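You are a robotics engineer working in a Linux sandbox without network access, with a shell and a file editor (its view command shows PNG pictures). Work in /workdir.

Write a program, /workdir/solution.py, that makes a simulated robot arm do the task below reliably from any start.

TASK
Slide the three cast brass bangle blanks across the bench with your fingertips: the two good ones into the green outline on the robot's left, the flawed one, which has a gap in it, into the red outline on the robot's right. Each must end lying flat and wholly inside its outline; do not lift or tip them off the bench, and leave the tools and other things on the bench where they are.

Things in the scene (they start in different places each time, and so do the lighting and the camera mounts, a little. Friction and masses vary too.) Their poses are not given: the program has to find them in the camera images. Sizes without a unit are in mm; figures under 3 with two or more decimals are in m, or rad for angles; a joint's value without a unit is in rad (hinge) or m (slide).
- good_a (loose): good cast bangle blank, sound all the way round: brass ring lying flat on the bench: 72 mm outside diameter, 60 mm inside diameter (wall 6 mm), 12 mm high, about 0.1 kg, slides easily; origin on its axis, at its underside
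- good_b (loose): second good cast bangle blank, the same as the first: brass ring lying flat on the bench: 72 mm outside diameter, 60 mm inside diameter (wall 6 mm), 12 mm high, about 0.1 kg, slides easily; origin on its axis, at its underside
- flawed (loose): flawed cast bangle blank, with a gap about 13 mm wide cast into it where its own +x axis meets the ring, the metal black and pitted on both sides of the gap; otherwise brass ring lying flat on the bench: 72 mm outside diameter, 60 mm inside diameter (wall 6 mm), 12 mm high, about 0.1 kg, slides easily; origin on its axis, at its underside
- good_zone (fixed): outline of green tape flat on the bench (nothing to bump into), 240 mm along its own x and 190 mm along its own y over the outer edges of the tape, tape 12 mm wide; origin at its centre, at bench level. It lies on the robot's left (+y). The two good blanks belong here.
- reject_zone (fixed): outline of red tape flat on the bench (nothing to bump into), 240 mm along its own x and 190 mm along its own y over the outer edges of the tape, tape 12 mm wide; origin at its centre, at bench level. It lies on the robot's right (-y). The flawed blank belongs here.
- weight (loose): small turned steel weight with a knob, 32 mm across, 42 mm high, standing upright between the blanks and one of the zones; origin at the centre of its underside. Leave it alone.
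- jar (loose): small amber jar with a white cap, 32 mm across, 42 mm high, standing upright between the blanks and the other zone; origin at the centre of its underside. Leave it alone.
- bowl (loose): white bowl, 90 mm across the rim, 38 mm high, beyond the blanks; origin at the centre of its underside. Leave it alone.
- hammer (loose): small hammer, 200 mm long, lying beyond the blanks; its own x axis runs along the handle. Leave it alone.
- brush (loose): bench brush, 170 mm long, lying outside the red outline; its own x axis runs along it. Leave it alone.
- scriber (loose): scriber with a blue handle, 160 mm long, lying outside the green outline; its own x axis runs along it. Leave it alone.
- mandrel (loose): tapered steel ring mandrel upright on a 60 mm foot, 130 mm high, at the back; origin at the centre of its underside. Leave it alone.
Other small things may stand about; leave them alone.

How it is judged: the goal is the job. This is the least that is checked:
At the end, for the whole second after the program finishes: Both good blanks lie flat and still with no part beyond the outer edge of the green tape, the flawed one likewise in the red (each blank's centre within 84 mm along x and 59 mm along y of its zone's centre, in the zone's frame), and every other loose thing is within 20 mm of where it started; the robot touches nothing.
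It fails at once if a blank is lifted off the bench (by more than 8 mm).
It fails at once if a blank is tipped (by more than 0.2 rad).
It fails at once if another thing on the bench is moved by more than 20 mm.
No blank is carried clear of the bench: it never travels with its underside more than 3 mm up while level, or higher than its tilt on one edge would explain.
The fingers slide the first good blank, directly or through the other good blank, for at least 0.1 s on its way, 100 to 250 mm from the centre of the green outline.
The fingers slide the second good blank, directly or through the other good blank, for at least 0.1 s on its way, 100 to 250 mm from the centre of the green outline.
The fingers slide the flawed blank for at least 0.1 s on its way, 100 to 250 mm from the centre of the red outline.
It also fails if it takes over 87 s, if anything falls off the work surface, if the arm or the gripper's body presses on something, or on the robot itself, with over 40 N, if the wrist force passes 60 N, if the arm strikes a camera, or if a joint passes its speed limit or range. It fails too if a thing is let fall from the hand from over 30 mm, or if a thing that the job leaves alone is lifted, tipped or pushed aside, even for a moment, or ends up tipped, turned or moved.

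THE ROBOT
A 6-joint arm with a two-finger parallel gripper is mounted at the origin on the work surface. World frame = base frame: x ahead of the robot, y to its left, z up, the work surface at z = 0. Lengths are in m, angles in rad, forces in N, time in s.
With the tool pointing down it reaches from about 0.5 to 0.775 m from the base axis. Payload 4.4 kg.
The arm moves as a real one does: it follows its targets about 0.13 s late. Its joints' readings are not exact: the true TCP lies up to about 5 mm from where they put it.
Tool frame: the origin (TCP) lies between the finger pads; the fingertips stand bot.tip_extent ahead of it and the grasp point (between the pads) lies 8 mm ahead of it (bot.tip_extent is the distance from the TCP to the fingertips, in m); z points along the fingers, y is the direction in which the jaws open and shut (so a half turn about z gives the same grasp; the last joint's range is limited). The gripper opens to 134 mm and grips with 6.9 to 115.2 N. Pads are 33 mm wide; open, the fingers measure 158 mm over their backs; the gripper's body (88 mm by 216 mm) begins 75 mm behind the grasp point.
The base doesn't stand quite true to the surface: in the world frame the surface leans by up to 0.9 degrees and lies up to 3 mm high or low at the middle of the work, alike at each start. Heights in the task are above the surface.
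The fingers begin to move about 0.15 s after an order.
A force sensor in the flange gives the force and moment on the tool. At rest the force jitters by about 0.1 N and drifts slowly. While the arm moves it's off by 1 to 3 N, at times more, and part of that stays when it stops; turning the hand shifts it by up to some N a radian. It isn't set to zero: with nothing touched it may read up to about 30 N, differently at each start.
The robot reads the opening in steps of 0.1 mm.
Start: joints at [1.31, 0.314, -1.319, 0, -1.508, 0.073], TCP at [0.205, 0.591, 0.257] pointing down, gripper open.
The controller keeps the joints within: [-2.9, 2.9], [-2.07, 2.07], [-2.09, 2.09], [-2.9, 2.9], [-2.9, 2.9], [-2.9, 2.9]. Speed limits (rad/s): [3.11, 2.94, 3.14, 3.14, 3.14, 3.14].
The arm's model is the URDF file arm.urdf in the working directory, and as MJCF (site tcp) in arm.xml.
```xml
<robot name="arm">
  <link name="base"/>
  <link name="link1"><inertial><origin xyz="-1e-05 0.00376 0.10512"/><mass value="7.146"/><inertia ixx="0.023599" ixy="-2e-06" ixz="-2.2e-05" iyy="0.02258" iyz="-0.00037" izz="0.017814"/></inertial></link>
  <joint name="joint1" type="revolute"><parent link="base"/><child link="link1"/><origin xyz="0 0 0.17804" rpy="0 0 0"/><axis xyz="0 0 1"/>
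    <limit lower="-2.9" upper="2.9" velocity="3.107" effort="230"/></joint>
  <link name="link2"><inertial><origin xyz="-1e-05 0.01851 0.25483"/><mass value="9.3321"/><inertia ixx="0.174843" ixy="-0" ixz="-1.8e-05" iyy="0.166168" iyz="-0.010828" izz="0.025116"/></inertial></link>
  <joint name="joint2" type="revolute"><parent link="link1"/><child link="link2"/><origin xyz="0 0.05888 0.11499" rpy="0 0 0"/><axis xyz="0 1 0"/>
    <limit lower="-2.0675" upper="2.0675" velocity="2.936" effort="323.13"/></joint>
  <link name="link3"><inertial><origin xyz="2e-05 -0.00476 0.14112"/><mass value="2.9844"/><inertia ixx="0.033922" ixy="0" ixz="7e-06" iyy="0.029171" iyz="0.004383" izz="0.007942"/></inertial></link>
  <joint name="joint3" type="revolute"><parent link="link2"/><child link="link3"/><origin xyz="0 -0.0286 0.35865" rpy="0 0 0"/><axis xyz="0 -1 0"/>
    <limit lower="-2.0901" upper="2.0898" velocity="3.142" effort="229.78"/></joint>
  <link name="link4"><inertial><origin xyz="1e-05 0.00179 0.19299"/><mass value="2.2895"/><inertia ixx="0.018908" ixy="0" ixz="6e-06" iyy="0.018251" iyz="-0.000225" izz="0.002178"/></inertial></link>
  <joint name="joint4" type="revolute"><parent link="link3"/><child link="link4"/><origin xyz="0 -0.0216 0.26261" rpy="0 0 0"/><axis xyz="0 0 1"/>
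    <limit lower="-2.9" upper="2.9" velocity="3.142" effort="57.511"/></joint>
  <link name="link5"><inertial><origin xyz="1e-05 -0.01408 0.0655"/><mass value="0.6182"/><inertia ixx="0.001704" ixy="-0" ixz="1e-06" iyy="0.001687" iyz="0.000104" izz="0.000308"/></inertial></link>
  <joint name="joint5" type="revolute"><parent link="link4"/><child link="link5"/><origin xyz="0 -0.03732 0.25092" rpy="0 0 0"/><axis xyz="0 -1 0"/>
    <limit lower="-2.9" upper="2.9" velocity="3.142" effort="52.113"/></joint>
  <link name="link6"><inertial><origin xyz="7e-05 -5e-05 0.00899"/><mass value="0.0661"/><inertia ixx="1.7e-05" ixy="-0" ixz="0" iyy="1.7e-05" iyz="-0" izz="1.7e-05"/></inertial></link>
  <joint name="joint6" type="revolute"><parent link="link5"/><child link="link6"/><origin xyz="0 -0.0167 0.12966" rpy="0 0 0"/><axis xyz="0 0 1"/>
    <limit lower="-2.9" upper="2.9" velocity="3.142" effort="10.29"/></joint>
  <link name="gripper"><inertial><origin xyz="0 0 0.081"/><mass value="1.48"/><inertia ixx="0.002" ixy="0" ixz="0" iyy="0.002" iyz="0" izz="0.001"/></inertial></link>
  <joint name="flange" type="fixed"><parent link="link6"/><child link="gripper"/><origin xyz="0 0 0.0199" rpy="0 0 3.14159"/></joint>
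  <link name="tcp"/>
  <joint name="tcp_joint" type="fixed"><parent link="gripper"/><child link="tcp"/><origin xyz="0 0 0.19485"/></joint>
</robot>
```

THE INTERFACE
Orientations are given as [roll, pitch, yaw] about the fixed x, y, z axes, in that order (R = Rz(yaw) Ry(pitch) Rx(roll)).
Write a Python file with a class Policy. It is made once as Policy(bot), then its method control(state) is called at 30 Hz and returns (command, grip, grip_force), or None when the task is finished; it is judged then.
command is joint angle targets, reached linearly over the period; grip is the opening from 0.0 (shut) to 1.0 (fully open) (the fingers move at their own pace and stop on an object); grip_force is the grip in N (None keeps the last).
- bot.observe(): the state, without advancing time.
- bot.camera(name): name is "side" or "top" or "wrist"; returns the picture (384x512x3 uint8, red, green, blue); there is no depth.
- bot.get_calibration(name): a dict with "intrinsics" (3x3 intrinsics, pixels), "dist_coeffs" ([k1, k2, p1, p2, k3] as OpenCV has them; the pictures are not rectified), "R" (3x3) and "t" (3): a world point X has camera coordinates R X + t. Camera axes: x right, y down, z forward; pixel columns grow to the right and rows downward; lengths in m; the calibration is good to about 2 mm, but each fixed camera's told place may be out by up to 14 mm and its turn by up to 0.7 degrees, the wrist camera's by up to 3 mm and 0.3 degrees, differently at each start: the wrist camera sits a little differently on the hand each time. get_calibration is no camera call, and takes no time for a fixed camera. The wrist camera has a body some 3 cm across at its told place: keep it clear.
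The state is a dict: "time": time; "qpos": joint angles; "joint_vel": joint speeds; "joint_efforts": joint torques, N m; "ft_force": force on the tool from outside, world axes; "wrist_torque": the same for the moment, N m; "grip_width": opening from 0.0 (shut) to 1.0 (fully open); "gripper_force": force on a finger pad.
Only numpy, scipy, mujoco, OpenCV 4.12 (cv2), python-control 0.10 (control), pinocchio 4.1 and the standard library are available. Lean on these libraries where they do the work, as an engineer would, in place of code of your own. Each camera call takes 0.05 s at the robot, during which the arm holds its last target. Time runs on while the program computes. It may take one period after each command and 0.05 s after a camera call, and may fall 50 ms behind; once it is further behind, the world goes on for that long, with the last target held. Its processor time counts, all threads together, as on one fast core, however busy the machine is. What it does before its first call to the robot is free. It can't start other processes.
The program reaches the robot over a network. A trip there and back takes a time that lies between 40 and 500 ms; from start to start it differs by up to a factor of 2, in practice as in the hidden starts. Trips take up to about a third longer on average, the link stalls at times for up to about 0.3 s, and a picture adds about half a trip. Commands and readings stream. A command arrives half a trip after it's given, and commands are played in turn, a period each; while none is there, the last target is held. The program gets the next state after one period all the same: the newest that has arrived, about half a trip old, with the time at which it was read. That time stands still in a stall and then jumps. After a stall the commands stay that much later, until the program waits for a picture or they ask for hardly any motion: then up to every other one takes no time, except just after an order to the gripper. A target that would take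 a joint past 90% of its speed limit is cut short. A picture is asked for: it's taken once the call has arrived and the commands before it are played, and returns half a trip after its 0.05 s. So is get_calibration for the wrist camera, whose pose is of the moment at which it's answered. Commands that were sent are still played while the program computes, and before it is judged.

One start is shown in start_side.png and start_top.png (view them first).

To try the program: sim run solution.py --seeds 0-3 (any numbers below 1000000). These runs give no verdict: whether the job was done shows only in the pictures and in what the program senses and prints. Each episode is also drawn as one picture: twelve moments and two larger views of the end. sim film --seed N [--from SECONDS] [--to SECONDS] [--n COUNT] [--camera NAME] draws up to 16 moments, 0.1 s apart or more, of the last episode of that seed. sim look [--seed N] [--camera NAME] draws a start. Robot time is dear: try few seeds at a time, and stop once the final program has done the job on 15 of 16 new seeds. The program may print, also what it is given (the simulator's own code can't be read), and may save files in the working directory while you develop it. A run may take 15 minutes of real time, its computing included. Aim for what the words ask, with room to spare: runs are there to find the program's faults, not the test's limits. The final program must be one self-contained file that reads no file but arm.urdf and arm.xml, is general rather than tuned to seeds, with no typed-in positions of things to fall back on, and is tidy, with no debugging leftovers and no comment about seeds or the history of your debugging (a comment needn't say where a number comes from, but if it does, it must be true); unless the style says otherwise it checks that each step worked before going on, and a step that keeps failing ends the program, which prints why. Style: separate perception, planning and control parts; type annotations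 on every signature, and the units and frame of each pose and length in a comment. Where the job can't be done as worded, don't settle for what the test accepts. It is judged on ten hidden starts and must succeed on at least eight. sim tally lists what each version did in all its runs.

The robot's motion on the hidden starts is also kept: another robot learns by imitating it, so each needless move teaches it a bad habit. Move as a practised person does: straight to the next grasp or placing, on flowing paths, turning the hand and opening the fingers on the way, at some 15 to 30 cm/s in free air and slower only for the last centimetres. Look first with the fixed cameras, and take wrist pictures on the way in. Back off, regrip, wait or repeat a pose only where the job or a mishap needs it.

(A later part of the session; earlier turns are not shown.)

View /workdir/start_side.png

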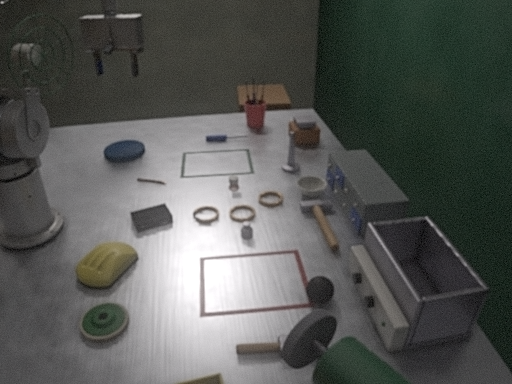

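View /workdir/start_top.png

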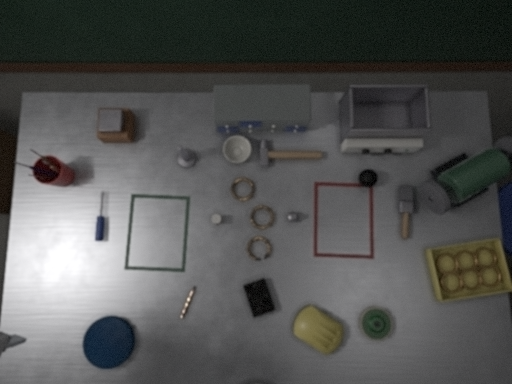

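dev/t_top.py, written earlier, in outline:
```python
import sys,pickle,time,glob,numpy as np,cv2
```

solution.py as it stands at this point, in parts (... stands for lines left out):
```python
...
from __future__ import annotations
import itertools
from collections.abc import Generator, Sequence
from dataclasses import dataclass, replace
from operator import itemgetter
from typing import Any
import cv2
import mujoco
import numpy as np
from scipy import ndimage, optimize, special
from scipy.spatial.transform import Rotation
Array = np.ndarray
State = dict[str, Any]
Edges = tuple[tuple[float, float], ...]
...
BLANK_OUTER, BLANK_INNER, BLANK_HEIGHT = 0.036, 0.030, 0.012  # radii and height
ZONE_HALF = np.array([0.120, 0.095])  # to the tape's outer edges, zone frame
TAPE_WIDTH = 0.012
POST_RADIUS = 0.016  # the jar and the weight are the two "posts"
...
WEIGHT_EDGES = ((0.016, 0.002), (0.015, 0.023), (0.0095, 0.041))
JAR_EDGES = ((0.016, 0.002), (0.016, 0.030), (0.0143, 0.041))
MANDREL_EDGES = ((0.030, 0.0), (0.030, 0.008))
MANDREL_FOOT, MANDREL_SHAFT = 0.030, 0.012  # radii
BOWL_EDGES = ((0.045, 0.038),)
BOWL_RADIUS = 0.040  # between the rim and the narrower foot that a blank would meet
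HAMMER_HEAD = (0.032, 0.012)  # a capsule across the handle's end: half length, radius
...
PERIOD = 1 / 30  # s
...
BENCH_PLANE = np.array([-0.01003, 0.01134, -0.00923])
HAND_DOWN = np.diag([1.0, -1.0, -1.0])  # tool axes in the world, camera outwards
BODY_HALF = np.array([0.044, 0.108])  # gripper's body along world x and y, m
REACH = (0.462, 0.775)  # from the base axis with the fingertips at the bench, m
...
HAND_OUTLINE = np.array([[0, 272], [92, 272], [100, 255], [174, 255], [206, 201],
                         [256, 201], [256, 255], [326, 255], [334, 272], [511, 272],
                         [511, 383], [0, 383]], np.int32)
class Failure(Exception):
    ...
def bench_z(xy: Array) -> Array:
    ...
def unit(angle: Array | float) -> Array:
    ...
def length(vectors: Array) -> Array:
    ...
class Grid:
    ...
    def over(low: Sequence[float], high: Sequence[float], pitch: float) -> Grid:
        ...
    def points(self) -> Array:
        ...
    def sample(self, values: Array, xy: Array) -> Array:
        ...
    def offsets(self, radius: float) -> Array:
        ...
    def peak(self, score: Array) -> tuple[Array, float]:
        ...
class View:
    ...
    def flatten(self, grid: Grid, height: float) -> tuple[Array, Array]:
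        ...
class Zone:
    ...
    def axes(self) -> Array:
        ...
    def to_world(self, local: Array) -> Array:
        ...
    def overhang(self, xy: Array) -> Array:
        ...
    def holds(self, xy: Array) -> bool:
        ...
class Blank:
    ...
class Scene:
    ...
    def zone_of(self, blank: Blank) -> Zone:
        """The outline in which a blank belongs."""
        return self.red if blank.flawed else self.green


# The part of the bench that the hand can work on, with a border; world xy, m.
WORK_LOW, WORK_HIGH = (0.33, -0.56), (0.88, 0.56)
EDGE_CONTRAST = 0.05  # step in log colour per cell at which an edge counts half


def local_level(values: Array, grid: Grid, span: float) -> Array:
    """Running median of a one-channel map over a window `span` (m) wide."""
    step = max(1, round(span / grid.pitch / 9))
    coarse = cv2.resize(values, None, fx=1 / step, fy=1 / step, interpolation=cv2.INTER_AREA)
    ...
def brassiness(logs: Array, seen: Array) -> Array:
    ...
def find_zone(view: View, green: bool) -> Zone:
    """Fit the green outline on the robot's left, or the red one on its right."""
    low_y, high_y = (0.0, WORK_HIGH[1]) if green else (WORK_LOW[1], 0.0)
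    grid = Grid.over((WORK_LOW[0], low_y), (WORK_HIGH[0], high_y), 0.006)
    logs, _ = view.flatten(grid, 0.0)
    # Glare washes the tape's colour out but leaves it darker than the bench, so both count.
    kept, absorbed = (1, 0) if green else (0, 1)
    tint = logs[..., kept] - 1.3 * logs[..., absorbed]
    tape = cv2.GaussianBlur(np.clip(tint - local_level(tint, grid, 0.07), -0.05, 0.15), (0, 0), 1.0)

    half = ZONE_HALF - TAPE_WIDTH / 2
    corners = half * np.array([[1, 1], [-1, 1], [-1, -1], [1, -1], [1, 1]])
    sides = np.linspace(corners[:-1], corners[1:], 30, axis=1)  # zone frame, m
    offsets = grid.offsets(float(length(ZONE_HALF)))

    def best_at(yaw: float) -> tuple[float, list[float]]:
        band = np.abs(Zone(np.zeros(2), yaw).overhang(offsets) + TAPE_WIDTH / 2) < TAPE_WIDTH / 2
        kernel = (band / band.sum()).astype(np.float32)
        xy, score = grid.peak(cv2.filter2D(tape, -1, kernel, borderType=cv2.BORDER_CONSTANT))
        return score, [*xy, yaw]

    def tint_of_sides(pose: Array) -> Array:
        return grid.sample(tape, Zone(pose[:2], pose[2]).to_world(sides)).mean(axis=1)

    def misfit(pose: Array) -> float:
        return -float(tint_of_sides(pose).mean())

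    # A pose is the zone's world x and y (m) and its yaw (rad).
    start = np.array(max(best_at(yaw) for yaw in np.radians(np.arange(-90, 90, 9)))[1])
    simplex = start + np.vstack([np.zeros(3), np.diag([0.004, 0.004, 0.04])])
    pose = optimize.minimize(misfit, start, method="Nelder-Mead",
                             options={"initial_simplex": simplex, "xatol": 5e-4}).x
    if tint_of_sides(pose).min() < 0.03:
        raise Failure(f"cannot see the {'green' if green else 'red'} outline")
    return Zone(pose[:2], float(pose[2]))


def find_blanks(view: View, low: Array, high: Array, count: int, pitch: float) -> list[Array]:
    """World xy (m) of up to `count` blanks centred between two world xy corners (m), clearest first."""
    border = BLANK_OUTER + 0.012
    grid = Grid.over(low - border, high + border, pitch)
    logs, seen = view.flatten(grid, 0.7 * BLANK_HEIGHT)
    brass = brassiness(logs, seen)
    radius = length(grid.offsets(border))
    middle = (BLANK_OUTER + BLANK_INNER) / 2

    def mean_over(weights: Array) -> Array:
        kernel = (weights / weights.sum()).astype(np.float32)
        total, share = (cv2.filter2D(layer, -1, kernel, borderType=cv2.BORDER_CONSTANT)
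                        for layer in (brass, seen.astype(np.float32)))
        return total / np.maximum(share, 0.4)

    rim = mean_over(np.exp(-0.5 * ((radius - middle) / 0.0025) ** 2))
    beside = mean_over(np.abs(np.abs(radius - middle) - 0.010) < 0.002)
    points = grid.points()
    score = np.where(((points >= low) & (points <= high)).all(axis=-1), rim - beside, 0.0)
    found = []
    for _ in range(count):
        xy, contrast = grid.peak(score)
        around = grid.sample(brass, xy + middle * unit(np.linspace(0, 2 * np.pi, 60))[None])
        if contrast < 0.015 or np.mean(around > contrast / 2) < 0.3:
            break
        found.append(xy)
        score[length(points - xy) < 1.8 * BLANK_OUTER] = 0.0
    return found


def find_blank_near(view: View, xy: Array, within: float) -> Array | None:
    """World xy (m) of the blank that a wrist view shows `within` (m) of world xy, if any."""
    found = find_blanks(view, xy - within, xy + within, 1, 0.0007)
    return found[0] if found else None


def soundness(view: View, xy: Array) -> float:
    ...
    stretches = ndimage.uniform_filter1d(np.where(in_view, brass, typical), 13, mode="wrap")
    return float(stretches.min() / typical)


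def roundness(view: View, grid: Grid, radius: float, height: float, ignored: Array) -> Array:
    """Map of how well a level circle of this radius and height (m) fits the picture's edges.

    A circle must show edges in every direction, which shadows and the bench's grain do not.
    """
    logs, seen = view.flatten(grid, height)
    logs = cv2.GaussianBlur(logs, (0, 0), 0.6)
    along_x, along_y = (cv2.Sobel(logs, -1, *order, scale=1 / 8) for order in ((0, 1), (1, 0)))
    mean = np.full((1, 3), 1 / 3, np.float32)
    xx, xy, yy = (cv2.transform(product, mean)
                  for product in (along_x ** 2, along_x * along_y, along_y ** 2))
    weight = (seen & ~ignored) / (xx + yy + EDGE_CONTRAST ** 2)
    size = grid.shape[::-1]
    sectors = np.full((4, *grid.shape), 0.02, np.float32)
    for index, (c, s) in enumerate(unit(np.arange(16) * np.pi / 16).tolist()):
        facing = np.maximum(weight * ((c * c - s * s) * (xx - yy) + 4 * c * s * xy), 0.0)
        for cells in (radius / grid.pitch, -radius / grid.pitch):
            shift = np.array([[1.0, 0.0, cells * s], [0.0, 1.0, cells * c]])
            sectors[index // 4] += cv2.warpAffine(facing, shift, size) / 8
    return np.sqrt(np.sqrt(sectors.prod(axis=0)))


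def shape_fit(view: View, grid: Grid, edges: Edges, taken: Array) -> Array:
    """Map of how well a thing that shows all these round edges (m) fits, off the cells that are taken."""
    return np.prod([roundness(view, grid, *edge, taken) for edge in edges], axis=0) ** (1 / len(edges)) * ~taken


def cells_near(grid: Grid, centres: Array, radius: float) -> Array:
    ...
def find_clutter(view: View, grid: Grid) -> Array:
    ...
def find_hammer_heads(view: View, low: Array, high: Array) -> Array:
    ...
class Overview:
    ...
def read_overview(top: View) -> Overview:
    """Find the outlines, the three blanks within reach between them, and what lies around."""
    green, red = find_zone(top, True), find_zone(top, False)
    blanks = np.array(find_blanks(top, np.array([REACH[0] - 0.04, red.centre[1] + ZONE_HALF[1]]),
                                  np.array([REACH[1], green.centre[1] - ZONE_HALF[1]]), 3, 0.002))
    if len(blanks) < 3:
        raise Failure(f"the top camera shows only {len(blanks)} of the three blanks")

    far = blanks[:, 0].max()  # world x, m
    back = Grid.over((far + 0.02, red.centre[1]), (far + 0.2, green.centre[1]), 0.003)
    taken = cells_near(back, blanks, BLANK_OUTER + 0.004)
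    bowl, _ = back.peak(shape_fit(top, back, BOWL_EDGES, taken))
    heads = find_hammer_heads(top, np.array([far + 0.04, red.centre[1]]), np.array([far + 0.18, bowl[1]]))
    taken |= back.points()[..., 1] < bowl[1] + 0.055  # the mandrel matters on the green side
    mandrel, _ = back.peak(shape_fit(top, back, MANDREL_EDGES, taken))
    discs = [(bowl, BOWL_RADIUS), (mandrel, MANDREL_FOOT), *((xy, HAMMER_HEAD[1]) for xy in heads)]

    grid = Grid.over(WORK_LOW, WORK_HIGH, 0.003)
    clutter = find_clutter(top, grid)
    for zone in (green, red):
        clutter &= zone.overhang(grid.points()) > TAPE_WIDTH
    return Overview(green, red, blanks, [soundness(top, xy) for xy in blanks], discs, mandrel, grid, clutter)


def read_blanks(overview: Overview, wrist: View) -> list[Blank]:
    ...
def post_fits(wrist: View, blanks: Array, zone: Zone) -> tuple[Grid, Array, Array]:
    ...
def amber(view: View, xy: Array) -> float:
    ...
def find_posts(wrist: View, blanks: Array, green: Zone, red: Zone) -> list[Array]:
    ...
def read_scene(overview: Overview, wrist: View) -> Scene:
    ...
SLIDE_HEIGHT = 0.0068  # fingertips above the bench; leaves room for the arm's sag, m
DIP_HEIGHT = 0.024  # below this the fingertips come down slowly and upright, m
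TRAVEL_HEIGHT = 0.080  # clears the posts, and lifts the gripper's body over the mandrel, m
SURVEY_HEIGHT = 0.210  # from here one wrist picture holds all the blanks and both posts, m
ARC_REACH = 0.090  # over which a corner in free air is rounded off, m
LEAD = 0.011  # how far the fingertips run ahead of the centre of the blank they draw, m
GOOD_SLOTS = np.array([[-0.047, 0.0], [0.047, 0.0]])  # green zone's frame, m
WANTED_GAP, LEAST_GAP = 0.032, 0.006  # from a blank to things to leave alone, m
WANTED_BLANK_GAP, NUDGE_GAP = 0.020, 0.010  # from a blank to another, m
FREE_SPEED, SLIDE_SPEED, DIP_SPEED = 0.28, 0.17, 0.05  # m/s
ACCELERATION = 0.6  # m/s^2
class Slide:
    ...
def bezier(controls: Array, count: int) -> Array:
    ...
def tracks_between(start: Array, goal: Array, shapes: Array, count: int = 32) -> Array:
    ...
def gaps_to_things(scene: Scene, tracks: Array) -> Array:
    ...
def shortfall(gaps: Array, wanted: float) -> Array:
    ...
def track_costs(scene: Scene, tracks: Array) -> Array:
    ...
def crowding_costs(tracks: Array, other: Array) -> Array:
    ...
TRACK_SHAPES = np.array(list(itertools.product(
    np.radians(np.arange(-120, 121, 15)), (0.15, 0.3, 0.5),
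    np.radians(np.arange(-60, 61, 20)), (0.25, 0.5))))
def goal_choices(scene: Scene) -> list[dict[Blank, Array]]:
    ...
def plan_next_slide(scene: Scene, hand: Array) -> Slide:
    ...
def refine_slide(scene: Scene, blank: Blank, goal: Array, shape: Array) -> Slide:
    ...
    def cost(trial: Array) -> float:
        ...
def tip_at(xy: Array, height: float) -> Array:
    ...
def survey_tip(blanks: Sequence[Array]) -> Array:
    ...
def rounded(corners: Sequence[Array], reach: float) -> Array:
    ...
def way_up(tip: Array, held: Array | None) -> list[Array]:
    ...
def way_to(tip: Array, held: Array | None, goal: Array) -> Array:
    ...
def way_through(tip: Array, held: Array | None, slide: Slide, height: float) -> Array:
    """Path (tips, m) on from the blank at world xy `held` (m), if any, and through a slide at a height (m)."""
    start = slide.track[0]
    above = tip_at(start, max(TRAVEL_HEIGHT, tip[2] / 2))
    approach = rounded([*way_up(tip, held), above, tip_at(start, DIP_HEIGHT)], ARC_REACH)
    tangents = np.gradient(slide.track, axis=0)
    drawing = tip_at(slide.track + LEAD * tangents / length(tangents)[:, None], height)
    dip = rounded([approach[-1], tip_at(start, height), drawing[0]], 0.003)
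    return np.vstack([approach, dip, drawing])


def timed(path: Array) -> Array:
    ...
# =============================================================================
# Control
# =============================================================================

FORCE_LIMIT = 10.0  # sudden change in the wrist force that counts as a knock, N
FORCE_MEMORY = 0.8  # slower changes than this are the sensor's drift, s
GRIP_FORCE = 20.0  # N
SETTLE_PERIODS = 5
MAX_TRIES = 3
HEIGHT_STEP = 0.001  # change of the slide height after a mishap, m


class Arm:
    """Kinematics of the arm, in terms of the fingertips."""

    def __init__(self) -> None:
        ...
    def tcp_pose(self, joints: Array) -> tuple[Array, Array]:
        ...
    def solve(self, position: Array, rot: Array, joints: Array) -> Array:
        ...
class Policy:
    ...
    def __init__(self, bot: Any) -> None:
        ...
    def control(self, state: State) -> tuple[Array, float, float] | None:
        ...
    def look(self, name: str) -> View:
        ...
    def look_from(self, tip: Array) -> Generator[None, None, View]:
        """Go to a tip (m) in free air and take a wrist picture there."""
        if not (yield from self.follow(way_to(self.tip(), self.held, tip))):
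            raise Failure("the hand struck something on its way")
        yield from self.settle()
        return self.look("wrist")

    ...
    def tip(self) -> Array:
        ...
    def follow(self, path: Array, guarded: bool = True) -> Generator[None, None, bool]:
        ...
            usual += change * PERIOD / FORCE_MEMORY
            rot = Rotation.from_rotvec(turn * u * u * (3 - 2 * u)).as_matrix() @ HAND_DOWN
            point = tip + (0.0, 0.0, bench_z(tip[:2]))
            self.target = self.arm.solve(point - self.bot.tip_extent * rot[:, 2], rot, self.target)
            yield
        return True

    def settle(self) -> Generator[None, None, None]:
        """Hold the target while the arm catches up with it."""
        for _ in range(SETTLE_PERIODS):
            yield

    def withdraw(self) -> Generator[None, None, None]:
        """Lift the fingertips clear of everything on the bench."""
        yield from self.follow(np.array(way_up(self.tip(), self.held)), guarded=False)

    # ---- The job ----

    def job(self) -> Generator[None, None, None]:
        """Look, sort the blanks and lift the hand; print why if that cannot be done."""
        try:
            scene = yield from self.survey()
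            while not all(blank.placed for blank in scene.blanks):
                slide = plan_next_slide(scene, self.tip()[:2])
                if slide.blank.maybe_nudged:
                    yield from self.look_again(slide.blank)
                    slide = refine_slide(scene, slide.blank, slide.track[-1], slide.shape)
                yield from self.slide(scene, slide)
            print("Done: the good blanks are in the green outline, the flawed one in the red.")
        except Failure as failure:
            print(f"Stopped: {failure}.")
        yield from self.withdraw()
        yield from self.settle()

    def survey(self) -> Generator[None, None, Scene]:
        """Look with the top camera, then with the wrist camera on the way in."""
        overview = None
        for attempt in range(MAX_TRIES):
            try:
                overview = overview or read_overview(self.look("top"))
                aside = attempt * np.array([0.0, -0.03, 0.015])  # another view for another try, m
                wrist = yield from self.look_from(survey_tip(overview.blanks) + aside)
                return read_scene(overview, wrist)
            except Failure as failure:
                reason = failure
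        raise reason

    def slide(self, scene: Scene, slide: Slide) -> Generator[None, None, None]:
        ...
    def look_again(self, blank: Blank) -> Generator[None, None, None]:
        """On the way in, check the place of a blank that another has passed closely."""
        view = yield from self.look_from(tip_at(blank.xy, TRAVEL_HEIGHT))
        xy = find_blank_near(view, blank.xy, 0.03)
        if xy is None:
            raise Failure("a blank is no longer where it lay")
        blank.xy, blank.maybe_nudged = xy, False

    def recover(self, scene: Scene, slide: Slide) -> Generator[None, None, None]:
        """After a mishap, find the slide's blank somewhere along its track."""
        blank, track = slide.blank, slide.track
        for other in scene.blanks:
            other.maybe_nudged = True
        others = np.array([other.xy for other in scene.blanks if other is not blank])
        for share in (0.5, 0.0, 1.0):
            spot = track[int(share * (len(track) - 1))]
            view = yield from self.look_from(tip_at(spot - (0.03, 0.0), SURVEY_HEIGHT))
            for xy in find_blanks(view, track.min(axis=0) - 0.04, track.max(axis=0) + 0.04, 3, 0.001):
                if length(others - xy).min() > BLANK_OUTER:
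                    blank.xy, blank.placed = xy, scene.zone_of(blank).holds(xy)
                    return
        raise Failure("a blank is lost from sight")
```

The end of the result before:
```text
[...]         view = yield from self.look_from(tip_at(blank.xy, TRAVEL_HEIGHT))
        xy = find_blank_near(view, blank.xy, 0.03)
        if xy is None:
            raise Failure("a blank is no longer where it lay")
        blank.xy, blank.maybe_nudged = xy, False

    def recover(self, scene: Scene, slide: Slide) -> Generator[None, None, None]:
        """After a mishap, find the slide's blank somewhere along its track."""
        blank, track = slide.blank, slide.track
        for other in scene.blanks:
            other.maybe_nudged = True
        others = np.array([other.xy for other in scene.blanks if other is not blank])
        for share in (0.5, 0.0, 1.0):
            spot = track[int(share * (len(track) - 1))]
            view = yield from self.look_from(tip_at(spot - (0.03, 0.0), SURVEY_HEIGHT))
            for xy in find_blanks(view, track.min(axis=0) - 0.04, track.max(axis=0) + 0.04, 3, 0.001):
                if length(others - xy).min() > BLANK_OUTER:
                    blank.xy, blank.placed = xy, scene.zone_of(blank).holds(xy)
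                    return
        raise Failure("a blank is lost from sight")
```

```bash
cd /workdir; cat > dev/t_m.py <<'E'
import sys,pickle,glob,numpy as np,cv2
sys.path.insert(0,'.');sys.path.insert(0,'dev');import solution as S
from t_top import mk,cal
np.set_printoptions(precision=1,suppress=True,linewidth=200)
arm=S.Arm();pk=S.Grid.peak
def tip(q):
    p,R=arm.tcp_pose(q);p=p+.019*R[:,2];p[2]-=S.bench_z(p[:2]);return p
for k in range(9):
    D=pickle.load(open(f'data/r_{k}.pkl','rb'));r=[]
    for n,v,t,st,i in D['views'][1:]:
        L=[]
        def spy(g,s): x=pk(g,s);L.append(x[1]);return x
        S.Grid.peak=spy;S.find_blank_near(S.View(**v),t[:2],.022 if t[2]<.1 else .14);S.Grid.peak=pk
        r.append(f"h{t[2]:.2f} d={S.length(tip(st['qpos'])-t)*1e3:.1f}/{S.length(tip(D['log'][i-1][0]['qpos'])-t)*1e3:.1f} c={L[0]:.3f}")
    print(k,' | '.join(r))
rng=np.random.default_rng(0);R=[]
for f in sorted(glob.glob('data/top/*.png')):
    v=mk(cv2.imread(f)[...,::-1],cal);o=S.read_overview(v)
    off=np.array([.585,0])-[o.blanks[:,0].mean(),(o.green.centre[1]+o.red.centre[1])/2]
    c=o.blanks+off;p0=[S.post_fits(v,o.blanks,z) for z in (o.green,o.red)]
    o.clutter&=~S.cells_near(o.grid,np.array([g.peak(np.maximum(a,b))[0] for g,a,b in p0]),.04)
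    for rep in range(2):
        while True:
            posts=[np.array([rng.uniform(.568,.602),s*rng.uniform(.105,.145)]) for s in (1,-1)]
            if min(S.length(c-p).min() for p in posts)>.06: break
        S.read_blanks=lambda o,w:[S.Blank(x,s==min(o.soundness)) for x,s in zip(c,o.soundness)];S.find_posts=lambda *a:posts
        sc=S.read_scene(o,v);hand=S.survey_tip(c)[:2]
        for i in range(3):
            try:s=S.plan_next_slide(sc,hand)
            except S.Failure as e: print(f,e);break
            g=S.gaps_to_things(sc,s.track[None])[0];b=np.min([S.length(s.track-b.xy)-.072 for b in sc.blanks if b is not s.blank],0)
            path=S.timed(S.way_through(S.tip_at(hand,.0068 if i else .21),hand if i else None,s,.0068))
            low=path[path[:,2]<.055];fp=min(S.length(low[:,:2]-p).min() for p in posts)-.016-.023
            R.append((g.min(),g.min()-g[0],b.min(),b.min()-b[0],S.length(path[:,:2]).min(),fp,S.length(np.diff(s.track,axis=0)).sum()/S.length(s.track[-1]-s.track[0])/1e3))
            s.blank.placed=True;s.blank.xy=hand=s.track[-1]
R=np.array(R)*1e3
print('gap, gap-start, ringgap, ringgap-start, radius, finger-post, detour');print(np.percentile(R,[0,1,5,50,100],axis=0));print(R[np.argsort(R[:,0])[:10]]);print(R[np.argsort(R[:,2])[:10]],(R[:,2]<10).mean())
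E
python dev/t_m.py
```

```text
0 h0.21 d=1.0/6.2 c=0.256 | h0.00 d=0.7/12.8 c=0.308 | h0.01 d=0.5/33.1 c=0.310 | h0.01 d=0.6/13.3 c=0.260
1 h0.21 d=0.9/3.4 c=0.313 | h0.00 d=0.9/29.9 c=0.325 | h0.00 d=0.6/16.6 c=0.325 | h0.00 d=1.0/28.9 c=0.300
2 h0.21 d=0.9/2.2 c=0.308 | h0.01 d=0.8/10.9 c=0.324 | h0.01 d=0.7/14.3 c=0.324 | h0.01 d=0.5/10.8 c=0.320
3 h0.21 d=0.9/2.0 c=0.316 | h0.01 d=1.1/10.4 c=0.303 | h0.01 d=0.8/14.8 c=0.331 | h0.01 d=1.0/9.7 c=0.330
4 h0.21 d=0.9/2.2 c=0.327 | h0.01 d=0.4/22.0 c=0.271 | h0.01 d=0.5/9.9 c=0.339 | h0.01 d=0.9/22.9 c=0.336
5 h0.21 d=0.8/3.2 c=0.283 | h0.01 d=0.7/40.1 c=0.331 | h0.01 d=1.0/15.0 c=0.299 | h0.01 d=0.5/15.9 c=0.332
6 h0.21 d=0.9/1.7 c=0.315 | h0.01 d=1.2/9.7 c=0.326 | h0.01 d=1.1/8.3 c=0.326 | h0.08 d=0.9/1.8 c=0.288 | h0.01 d=1.0/33.2 c=0.320
7 h0.21 d=0.4/22.7 c=0.297 | h0.01 d=1.4/27.5 c=0.320 | h0.01 d=0.7/22.7 c=0.323 | h0.01 d=0.8/15.2 c=0.321
8 h0.21 d=0.9/2.6 c=0.305 | h0.06 d=1.2/9.4 c=0.003 | h0.21 d=0.9/1.8 c=0.034 | h0.08 d=0.9/1.8 c=0.319 | h0.01 d=0.9/15.8 c=0.322 | h0.08 d=1.1/2.3 c=0.317 | h0.21 d=0.6/1.6 c=0.292 | h0.08 d=1.0/1.9 c=0.318 | h0.01 d=1.0/11.3 c=0.323 | h0.08 d=0.9/2.5 c=0.266 | h0.01 d=1.0/9.5 c=0.315
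gap, gap-start, ringgap, ringgap-start, radius, finger-post, detour
[[   9.2  -57.3   10.6 -250.9  478.3   14.3    1. ]
 [  14.3  -48.3   12.1 -240.3  481.    20.4    1. ]
 [  21.5  -42.8   14.3 -224.2  486.    32.7    1. ]
 [  28.4  -20.4   22.    -4.6  523.7   41.8    1. ]
 [  56.6    0.   270.6    0.   660.1   82.7    1.3]]
[[   9.2    0.    38.1   -0.3  506.1   14.3    1.1]
 [  10.3    0.    21.6 -161.8  527.5   16.2    1. ]
 [  10.5    0.    18.5   -6.   517.    23.5    1.2]
 [  13.5    0.    22.  -172.1  581.5   19.6    1.1]
 [  14.3    0.   198.3    0.   526.7   18.3    1. ]
 [  15.9    0.    20.   -13.2  568.7   27.     1.2]
 [  15.9    0.    19.4   -6.1  508.8   27.4    1.1]
 [  16.     0.    22.  -165.8  522.8   20.4    1. ]
 [  17.     0.    32.    -7.9  646.9   42.7    1. ]
 [  17.     0.    31.9   -8.   646.9   41.1    1. ]]
[[ 27.9 -37.9  10.6   0.  489.9  41.1   1. ]
 [ 29.1 -36.8  10.6   0.  491.6  42.2   1. ]
 [ 28.4 -13.2  12.1   0.  607.1  41.6   1. ]
 [ 28.3 -13.4  12.1   0.  607.1  41.6   1. ]
 [ 37.3 -25.7  12.1  -0.1 494.6  50.5   1. ]
 [ 38.6 -24.5  12.1  -0.1 494.6  51.7   1. ]
 [ 28.6 -18.3  12.4   0.  585.9  41.8   1. ]
 [ 28.6 -18.3  12.4   0.  585.9  41.9   1. ]
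 [ 23.4 -13.1  13.2 -19.2 517.9  36.7   1.1]
 [ 24.8 -24.5  13.4 -19.  512.4  38.    1.1]] 0.0
```

```bash
cd /workdir; python - <<'E'
s=open('solution.py').read()
def rep(a,b):
    global s
    assert s.count(a)==1,a
    s=s.replace(a,b)
def cut(a,b,new):
    global s
    i=s.index(a);j=s.index(b,i) if b else len(s);s=s[:i]+new+s[j:]
rep('''def find_blanks(view: View, low: Array, high: Array, count: int, pitch: float) -> list[Array]:
    """World xy (m) of up to `count` blanks centred between two world xy corners (m), clearest first."""
''','''def find_blanks(view: View, low: Array, high: Array, count: int, pitch: float,
                least_contrast: float) -> list[Array]:
    """World xy (m) of up to `count` blanks, clearest first and to within `pitch` (m).

    Their centres are looked for between two world xy corners (m).
    """
''')
rep("contrast < 0.015 or","contrast < least_contrast or")
rep("1, 0.0007)","1, 0.0007, WRIST_BRASS)")
rep('''    blanks = np.array(find_blanks(top, np.array([REACH[0] - 0.04, red.centre[1] + ZONE_HALF[1]]),
                                  np.array([REACH[1], green.centre[1] - ZONE_HALF[1]]), 3, 0.002))
''','''    low = np.array([REACH[0] - 0.04, red.centre[1] + ZONE_HALF[1]])  # world xy, m
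    high = np.array([REACH[1], green.centre[1] - ZONE_HALF[1]])  # world xy, m
    blanks = np.array(find_blanks(top, low, high, 3, 0.002, TOP_BRASS))
''')
rep("            for xy in find_blanks(view, track.min(axis=0) - 0.04, track.max(axis=0) + 0.04, 3, 0.001):","            for xy in find_blanks(view, low, high, 3, 0.001, WRIST_BRASS):")
rep("        for share in (0.5, 0.0, 1.0):\n            spot = track[int(share * (len(track) - 1))]\n","        low, high = track.min(axis=0) - 0.04, track.max(axis=0) + 0.04  # world xy, m\n        for spot in track[[len(track) // 2, 0, -1]]:\n")
rep("EDGE_CONTRAST = 0.05","TOP_BRASS, WRIST_BRASS = 0.015, 0.1  # least brassiness of a blank in each camera's pictures\nEDGE_CONTRAST = 0.05")
rep("SETTLE_PERIODS = 5\n","SETTLED = 0.003  # from the TCP to its target, m\nSETTLE_TIME = 1.5  # longest wait for that, s\n")
cut("    def settle(","    def withdraw(",'''    def settle(self) -> Generator[None, None, bool]:
        """Hold the target until the arm has caught up with it; False if it does not."""
        goal, _ = self.arm.tcp_pose(self.target)  # world, m
        for _ in range(round(SETTLE_TIME / PERIOD)):
            if length(self.arm.tcp_pose(self.state["qpos"])[0] - goal) < SETTLED:
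                return True
            yield
        return False

''')
rep('''its way")
        yield from self.settle()
''','''its way")
        if not (yield from self.settle()):
            raise Failure("the arm does not arrive where it is sent")
''')
rep('''    def mean_over(weights: Array) -> Array:
''','''    def mean_over(weights: Array) -> Array:
        """Weighted mean of the brassiness in view around each cell."""
''')
rep('''    def best_at(yaw: float) -> tuple[float, list[float]]:
''','''    # A pose is the zone's world x and y (m) and its yaw (rad).
    def best_at(yaw: float) -> tuple[float, list[float]]:
''')
rep('''    # A pose is the zone's world x and y (m) and its yaw (rad).
    start =''','''    start =''')
rep('''    return np.prod([roundness(view, grid, *edge, taken) for edge in edges], axis=0) ** (1 / len(edges)) * ~taken''','''    circles = [roundness(view, grid, *edge, taken) for edge in edges]
    return np.prod(circles, axis=0) ** (1 / len(edges)) * ~taken''')
rep("which shadows and the bench's grain do not.","which streaks and straight lines do not.")
rep('''    xx, xy, yy = (cv2.transform(product, mean)
                  for product in (along_x ** 2, along_x * along_y, along_y ** 2))
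    weight = (seen & ~ignored) / (xx + yy + EDGE_CONTRAST ** 2)''','''    gxx, gxy, gyy = (cv2.transform(product, mean)
                     for product in (along_x ** 2, along_x * along_y, along_y ** 2))
    weight = (seen & ~ignored) / (gxx + gyy + EDGE_CONTRAST ** 2)''')
rep("(xx - yy) + 4 * c * s * xy)","(gxx - gyy) + 4 * c * s * gxy)")
rep("    border = BLANK_OUTER + 0.012\n","    border = BLANK_OUTER + 0.012  # m\n")
rep("    middle = (BLANK_OUTER + BLANK_INNER) / 2\n","    middle = (BLANK_OUTER + BLANK_INNER) / 2  # radius, m\n")
rep("    half = ZONE_HALF - TAPE_WIDTH / 2\n","    half = ZONE_HALF - TAPE_WIDTH / 2  # to the middle of the tape, zone frame, m\n")
rep("    start = slide.track[0]\n","    start = slide.track[0]  # world xy, m\n")
rep("# another view for another try, m","# a new view for each try, world, m")
rep('''"""On the way in, check the place of a blank that another has passed closely."""''','''"""On the way in, check the place of a blank that may have been nudged."""''')
open('solution.py','w').write(s)
E
python -m pyflakes solution.py 2>&1 | head; awk 'length>110' solution.py; sed -n 335,500p solution.py; sim run solution.py --seeds 1000-1007
```

```text
    """Path (tips, m) on from the blank at world xy `held` (m), if any, and through a slide at a height (m)."""
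    grey = logs.mean(axis=-1)
    warmth = logs[..., 0] - logs[..., 2]
    grey, warmth = (layer - local_level(layer, grid, 0.13) for layer in (grey, warmth))
    odd = (grey > 0.25) | (grey < -0.40) | (np.abs(warmth) > 0.13)
    return ndimage.binary_opening(odd, np.ones((3, 3)))


def find_hammer_heads(view: View, low: Array, high: Array) -> Array:
    """World xy (m) along where a head would lie at either end of the wooden handle.

    The steel head hardly shows against the bench, but the handle does. It is looked
    for between two world xy corners (m).
    """
    grid = Grid.over(low, high, 0.003)
    logs = cv2.GaussianBlur(view.flatten(grid, 0.015)[0], (0, 0), 1.0)
    warmth = logs[..., 0] - logs[..., 2]
    labels, count = ndimage.label(warmth - np.median(warmth) > 0.12)
    if count == 0:
        return np.empty((0, 2))
    handle = grid.points()[labels == 1 + np.argmax(np.bincount(labels.ravel())[1:])]
    centre = handle.mean(axis=0)
    along, across = np.linalg.svd((handle - centre).T @ (handle - centre))[2]
    extent = (handle - centre) @ along
    half_length, radius = HAMMER_HEAD
    return np.array([centre + end * along + side * across
                     for end in (extent.min() - radius, extent.max() + radius)
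                     for side in np.linspace(-half_length, half_length, 7)])


@dataclass
class Overview:
    """What the top camera shows, in the world frame to within that camera's mounting error."""
    green: Zone
    red: Zone
    blanks: Array  # world xy, m
    soundness: list[float]  # of each blank
    discs: list[tuple[Array, float]]  # cover the things beyond the blanks: world xy and radius, m
    mandrel: Array  # world xy, m
    grid: Grid
    clutter: Array  # on the grid: whatever else stands about


def read_overview(top: View) -> Overview:
    """Find the outlines, the three blanks within reach between them, and what lies around."""
    green, red = find_zone(top, True), find_zone(top, False)
    low = np.array([REACH[0] - 0.04, red.centre[1] + ZONE_HALF[1]])  # world xy, m
    high = np.array([REACH[1], green.centre[1] - ZONE_HALF[1]])  # world xy, m
    blanks = np.array(find_blanks(top, low, high, 3, 0.002, TOP_BRASS))
    if len(blanks) < 3:
        raise Failure(f"the top camera shows only {len(blanks)} of the three blanks")

    far = blanks[:, 0].max()  # world x, m
    back = Grid.over((far + 0.02, red.centre[1]), (far + 0.2, green.centre[1]), 0.003)
    taken = cells_near(back, blanks, BLANK_OUTER + 0.004)
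    bowl, _ = back.peak(shape_fit(top, back, BOWL_EDGES, taken))
    heads = find_hammer_heads(top, np.array([far + 0.04, red.centre[1]]), np.array([far + 0.18, bowl[1]]))
    taken |= back.points()[..., 1] < bowl[1] + 0.055  # the mandrel matters on the green side
    mandrel, _ = back.peak(shape_fit(top, back, MANDREL_EDGES, taken))
    discs = [(bowl, BOWL_RADIUS), (mandrel, MANDREL_FOOT), *((xy, HAMMER_HEAD[1]) for xy in heads)]

    grid = Grid.over(WORK_LOW, WORK_HIGH, 0.003)
    clutter = find_clutter(top, grid)
    for zone in (green, red):
        clutter &= zone.overhang(grid.points()) > TAPE_WIDTH
    return Overview(green, red, blanks, [soundness(top, xy) for xy in blanks], discs, mandrel, grid, clutter)


def read_blanks(overview: Overview, wrist: View) -> list[Blank]:
    """Place the blanks exactly from a wrist view, and tell the flawed one from the others."""
    rough = overview.blanks
    exact = [find_blank_near(wrist, xy, 0.035) for xy in rough]
    if any(xy is None for xy in exact) or np.ptp(np.subtract(exact, rough), axis=0).max() > 0.015:
        raise Failure("the wrist camera does not show the blanks where the top camera did")
    scores = [(soundness(wrist, xy) + from_top) / 2 for xy, from_top in zip(exact, overview.soundness)]
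    worst, second, _ = sorted(scores)
    if second - worst < 0.2:
        raise Failure(f"cannot tell which blank has the gap (soundness {np.round(scores, 2)})")
    return [Blank(xy, score == worst) for xy, score in zip(exact, scores)]


def post_fits(wrist: View, blanks: Array, zone: Zone) -> tuple[Grid, Array, Array]:
    """Maps of how well the jar and the weight fit between the blanks (world xy, m) and a zone."""
    middle = blanks[:, 1].mean()  # world y, m
    tape = zone.centre[1] - np.sign(zone.centre[1] - middle) * (ZONE_HALF[1] - TAPE_WIDTH)  # world y, m
    grid = Grid.over((blanks[:, 0].min(), min(middle, tape)), (blanks[:, 0].max(), max(middle, tape)), 0.0015)
    taken = cells_near(grid, blanks, BLANK_OUTER + 0.004) | (zone.overhang(grid.points()) < 0.005)
    # The jar's shadow can be as round as the jar, but it is darker than the bench and the cap is not.
    grey = wrist.flatten(grid, JAR_EDGES[-1][1])[0].mean(axis=-1)
    lightness = cv2.GaussianBlur(grey, (0, 0), 3.0) - local_level(grey, grid, 0.09)
    jar = shape_fit(wrist, grid, JAR_EDGES, taken) * np.interp(lightness, (-0.25, -0.05), (0.5, 1.0))
    return grid, jar, shape_fit(wrist, grid, WEIGHT_EDGES, taken)


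def amber(view: View, xy: Array) -> float:
    """How much redder than the bench around it the foot of a post at world xy (m) is."""
    grid = Grid.over(xy - 0.04, xy + 0.04, 0.002)
    logs, _ = view.flatten(grid, 0.0)
    redness = logs[..., 0] - logs[..., 2]
    return float(redness[cells_near(grid, xy[None], POST_RADIUS)].mean() - np.median(redness))


def find_posts(wrist: View, blanks: Array, green: Zone, red: Zone) -> list[Array]:
    """World xy (m) of the post on each side of the blanks (world xy, m); a doubtful one is listed twice."""
    left, jar_left, weight_left = post_fits(wrist, blanks, green)
    right, jar_right, weight_right = post_fits(wrist, blanks, red)
    # The post on the red side is seen aslant, so if it is the jar its amber body shows.
    jar_is_right = amber(wrist, right.peak(jar_right)[0]) > 0.05
    fits = (weight_left, jar_right) if jar_is_right else (jar_left, weight_right)
    posts = []
    for grid, fit in zip((left, right), fits):
        xy, best = grid.peak(fit)
        if best < 0.18:
            raise Failure("cannot find the jar and the weight")
        rival_xy, rival = grid.peak(fit * (length(grid.points() - xy) > POST_RADIUS))
        posts += [xy, rival_xy] if rival > 0.85 * best else [xy]
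    return posts


def read_scene(overview: Overview, wrist: View) -> Scene:
    """Join the two views: the blanks, as the wrist camera places them, anchor the top view."""
    blanks = read_blanks(overview, wrist)
    centres = np.array([blank.xy for blank in blanks])
    offset = (centres - overview.blanks).mean(axis=0)  # world xy, m
    green, red = (Zone(zone.centre + offset, zone.yaw) for zone in (overview.green, overview.red))
    posts = find_posts(wrist, centres, green, red)

    grid = replace(overview.grid, low=overview.grid.low + offset)
    points = grid.points()
    # Clutter at the blanks and the posts is those things themselves, or their shadows.
    clutter = overview.clutter & ~cells_near(grid, np.vstack([centres, posts]), 0.05)
    free_radius = grid.pitch * cv2.distanceTransform(np.uint8(~clutter), cv2.DIST_L2, cv2.DIST_MASK_PRECISE)
    discs = [(xy + offset, radius) for xy, radius in overview.discs] + [(xy, POST_RADIUS) for xy in posts]
    for xy, radius in discs:
        free_radius = np.minimum(free_radius, length(points - xy) - radius)
    return Scene(blanks, green, red, overview.mandrel + offset, grid, free_radius.astype(np.float32))


# =============================================================================
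# Planning
# =============================================================================

SLIDE_HEIGHT = 0.0068  # fingertips above the bench; leaves room for the arm's sag, m
DIP_HEIGHT = 0.024  # below this the fingertips come down slowly and upright, m
TRAVEL_HEIGHT = 0.080  # clears the posts, and lifts the gripper's body over the mandrel, m
SURVEY_HEIGHT = 0.210  # from here one wrist picture holds all the blanks and both posts, m
ARC_REACH = 0.090  # over which a corner in free air is rounded off, m
LEAD = 0.011  # how far the fingertips run ahead of the centre of the blank they draw, m
GOOD_SLOTS = np.array([[-0.047, 0.0], [0.047, 0.0]])  # green zone's frame, m
WANTED_GAP, LEAST_GAP = 0.032, 0.006  # from a blank to things to leave alone, m
WANTED_BLANK_GAP, NUDGE_GAP = 0.020, 0.010  # from a blank to another, m
FREE_SPEED, SLIDE_SPEED, DIP_SPEED = 0.28, 0.17, 0.05  # m/s
ACCELERATION = 0.6  # m/s^2


@dataclass
class Slide:
    """One blank's way into its outline."""
    blank: Blank
    track: Array  # of the blank's centre, world xy, m
    shape: Array  # of the track, as tracks_between takes it


def bezier(controls: Array, count: int) -> Array:
    """`count` points on each Bezier curve with control points (..., k, dim), in their frame."""
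    degree = controls.shape[-2] - 1
    order, u = np.arange(degree + 1), np.linspace(0, 1, count)[:, None]
seed 1000: ran (19.42 s, 0.13 s of it while the program computed)
  peaks (forces smoothed over 0.04 s; joint_speed as a share of its limit): {'wrist_N': 1.59, 'joint_speed': 0.2}
  printed:
    Done: the good blanks are in the green outline, the flawed one in the red.
seed 1001: ran (19.65 s, 0.12 s of it while the program computed)
  peaks (forces smoothed over 0.04 s; joint_speed as a share of its limit): {'wrist_N': 2.47, 'joint_speed': 0.18}
  printed:
    Done: the good blanks are in the green outline, the flawed one in the red.
seed 1002: ran (18.86 s, 0.25 s of it while the program computed)
  peaks (forces smoothed over 0.04 s; joint_speed as a share of its limit): {'wrist_N': 1.57, 'joint_speed': 0.19}
  printed:
    Done: the good blanks are in the green outline, the flawed one in the red.
seed 1003: ran (19.28 s, 0.11 s of it while the program computed)
  peaks (forces smoothed over 0.04 s; joint_speed as a share of its limit): {'wrist_N': 1.81, 'joint_speed': 0.2}
  printed:
    Done: the good blanks are in the green outline, the flawed one in the red.
seed 1004: ran (18.72 s, 0.11 s of it while the program computed)
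  peaks (forces smoothed over 0.04 s; joint_speed as a share of its limit): {'wrist_N': 2.4, 'joint_speed': 0.18}
  printed:
    Done: the good blanks are in the green outline, the flawed one in the red.
seed 1005: ran (19.62 s, 0.12 s of it while the program computed)
  peaks (forces smoothed over 0.04 s; joint_speed as a share of its limit): {'wrist_N': 1.8, 'joint_speed': 0.18}
  printed:
    Done: the good blanks are in the green outline, the flawed one in the red.
seed 1006: ran (19.67 s, 0.11 s of it while the program computed)
  peaks (forces smoothed over 0.04 s; joint_speed as a share of its limit): {'wrist_N': 2.63, 'joint_speed': 0.18}
  printed:
    Done: the good blanks are in the green outline, the flawed one in the red.
seed 1007: ran (20.44 s, 0.11 s of it while the program computed)
  peaks (forces smoothed over 0.04 s; joint_speed as a share of its limit): {'wrist_N': 1.65, 'joint_speed': 0.18}
  printed:
    Done: the good blanks are in the green outline, the flawed one in the red.
seed 1000 drawn, picture: /workdir/pics/film_23_1000.png
seed 1001 drawn, picture: /workdir/pics/film_23_1001.png
seed 1002 drawn, picture: /workdir/pics/film_23_1002.png
seed 1003 drawn, picture: /workdir/pics/film_23_1003.png
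seed 1004 drawn, picture: /workdir/pics/film_23_1004.png
seed 1005 drawn, picture: /workdir/pics/film_23_1005.png
seed 1006 drawn, picture: /workdir/pics/film_23_1006.png
seed 1007 drawn, picture: /workdir/pics/film_23_1007.png
8 run
```

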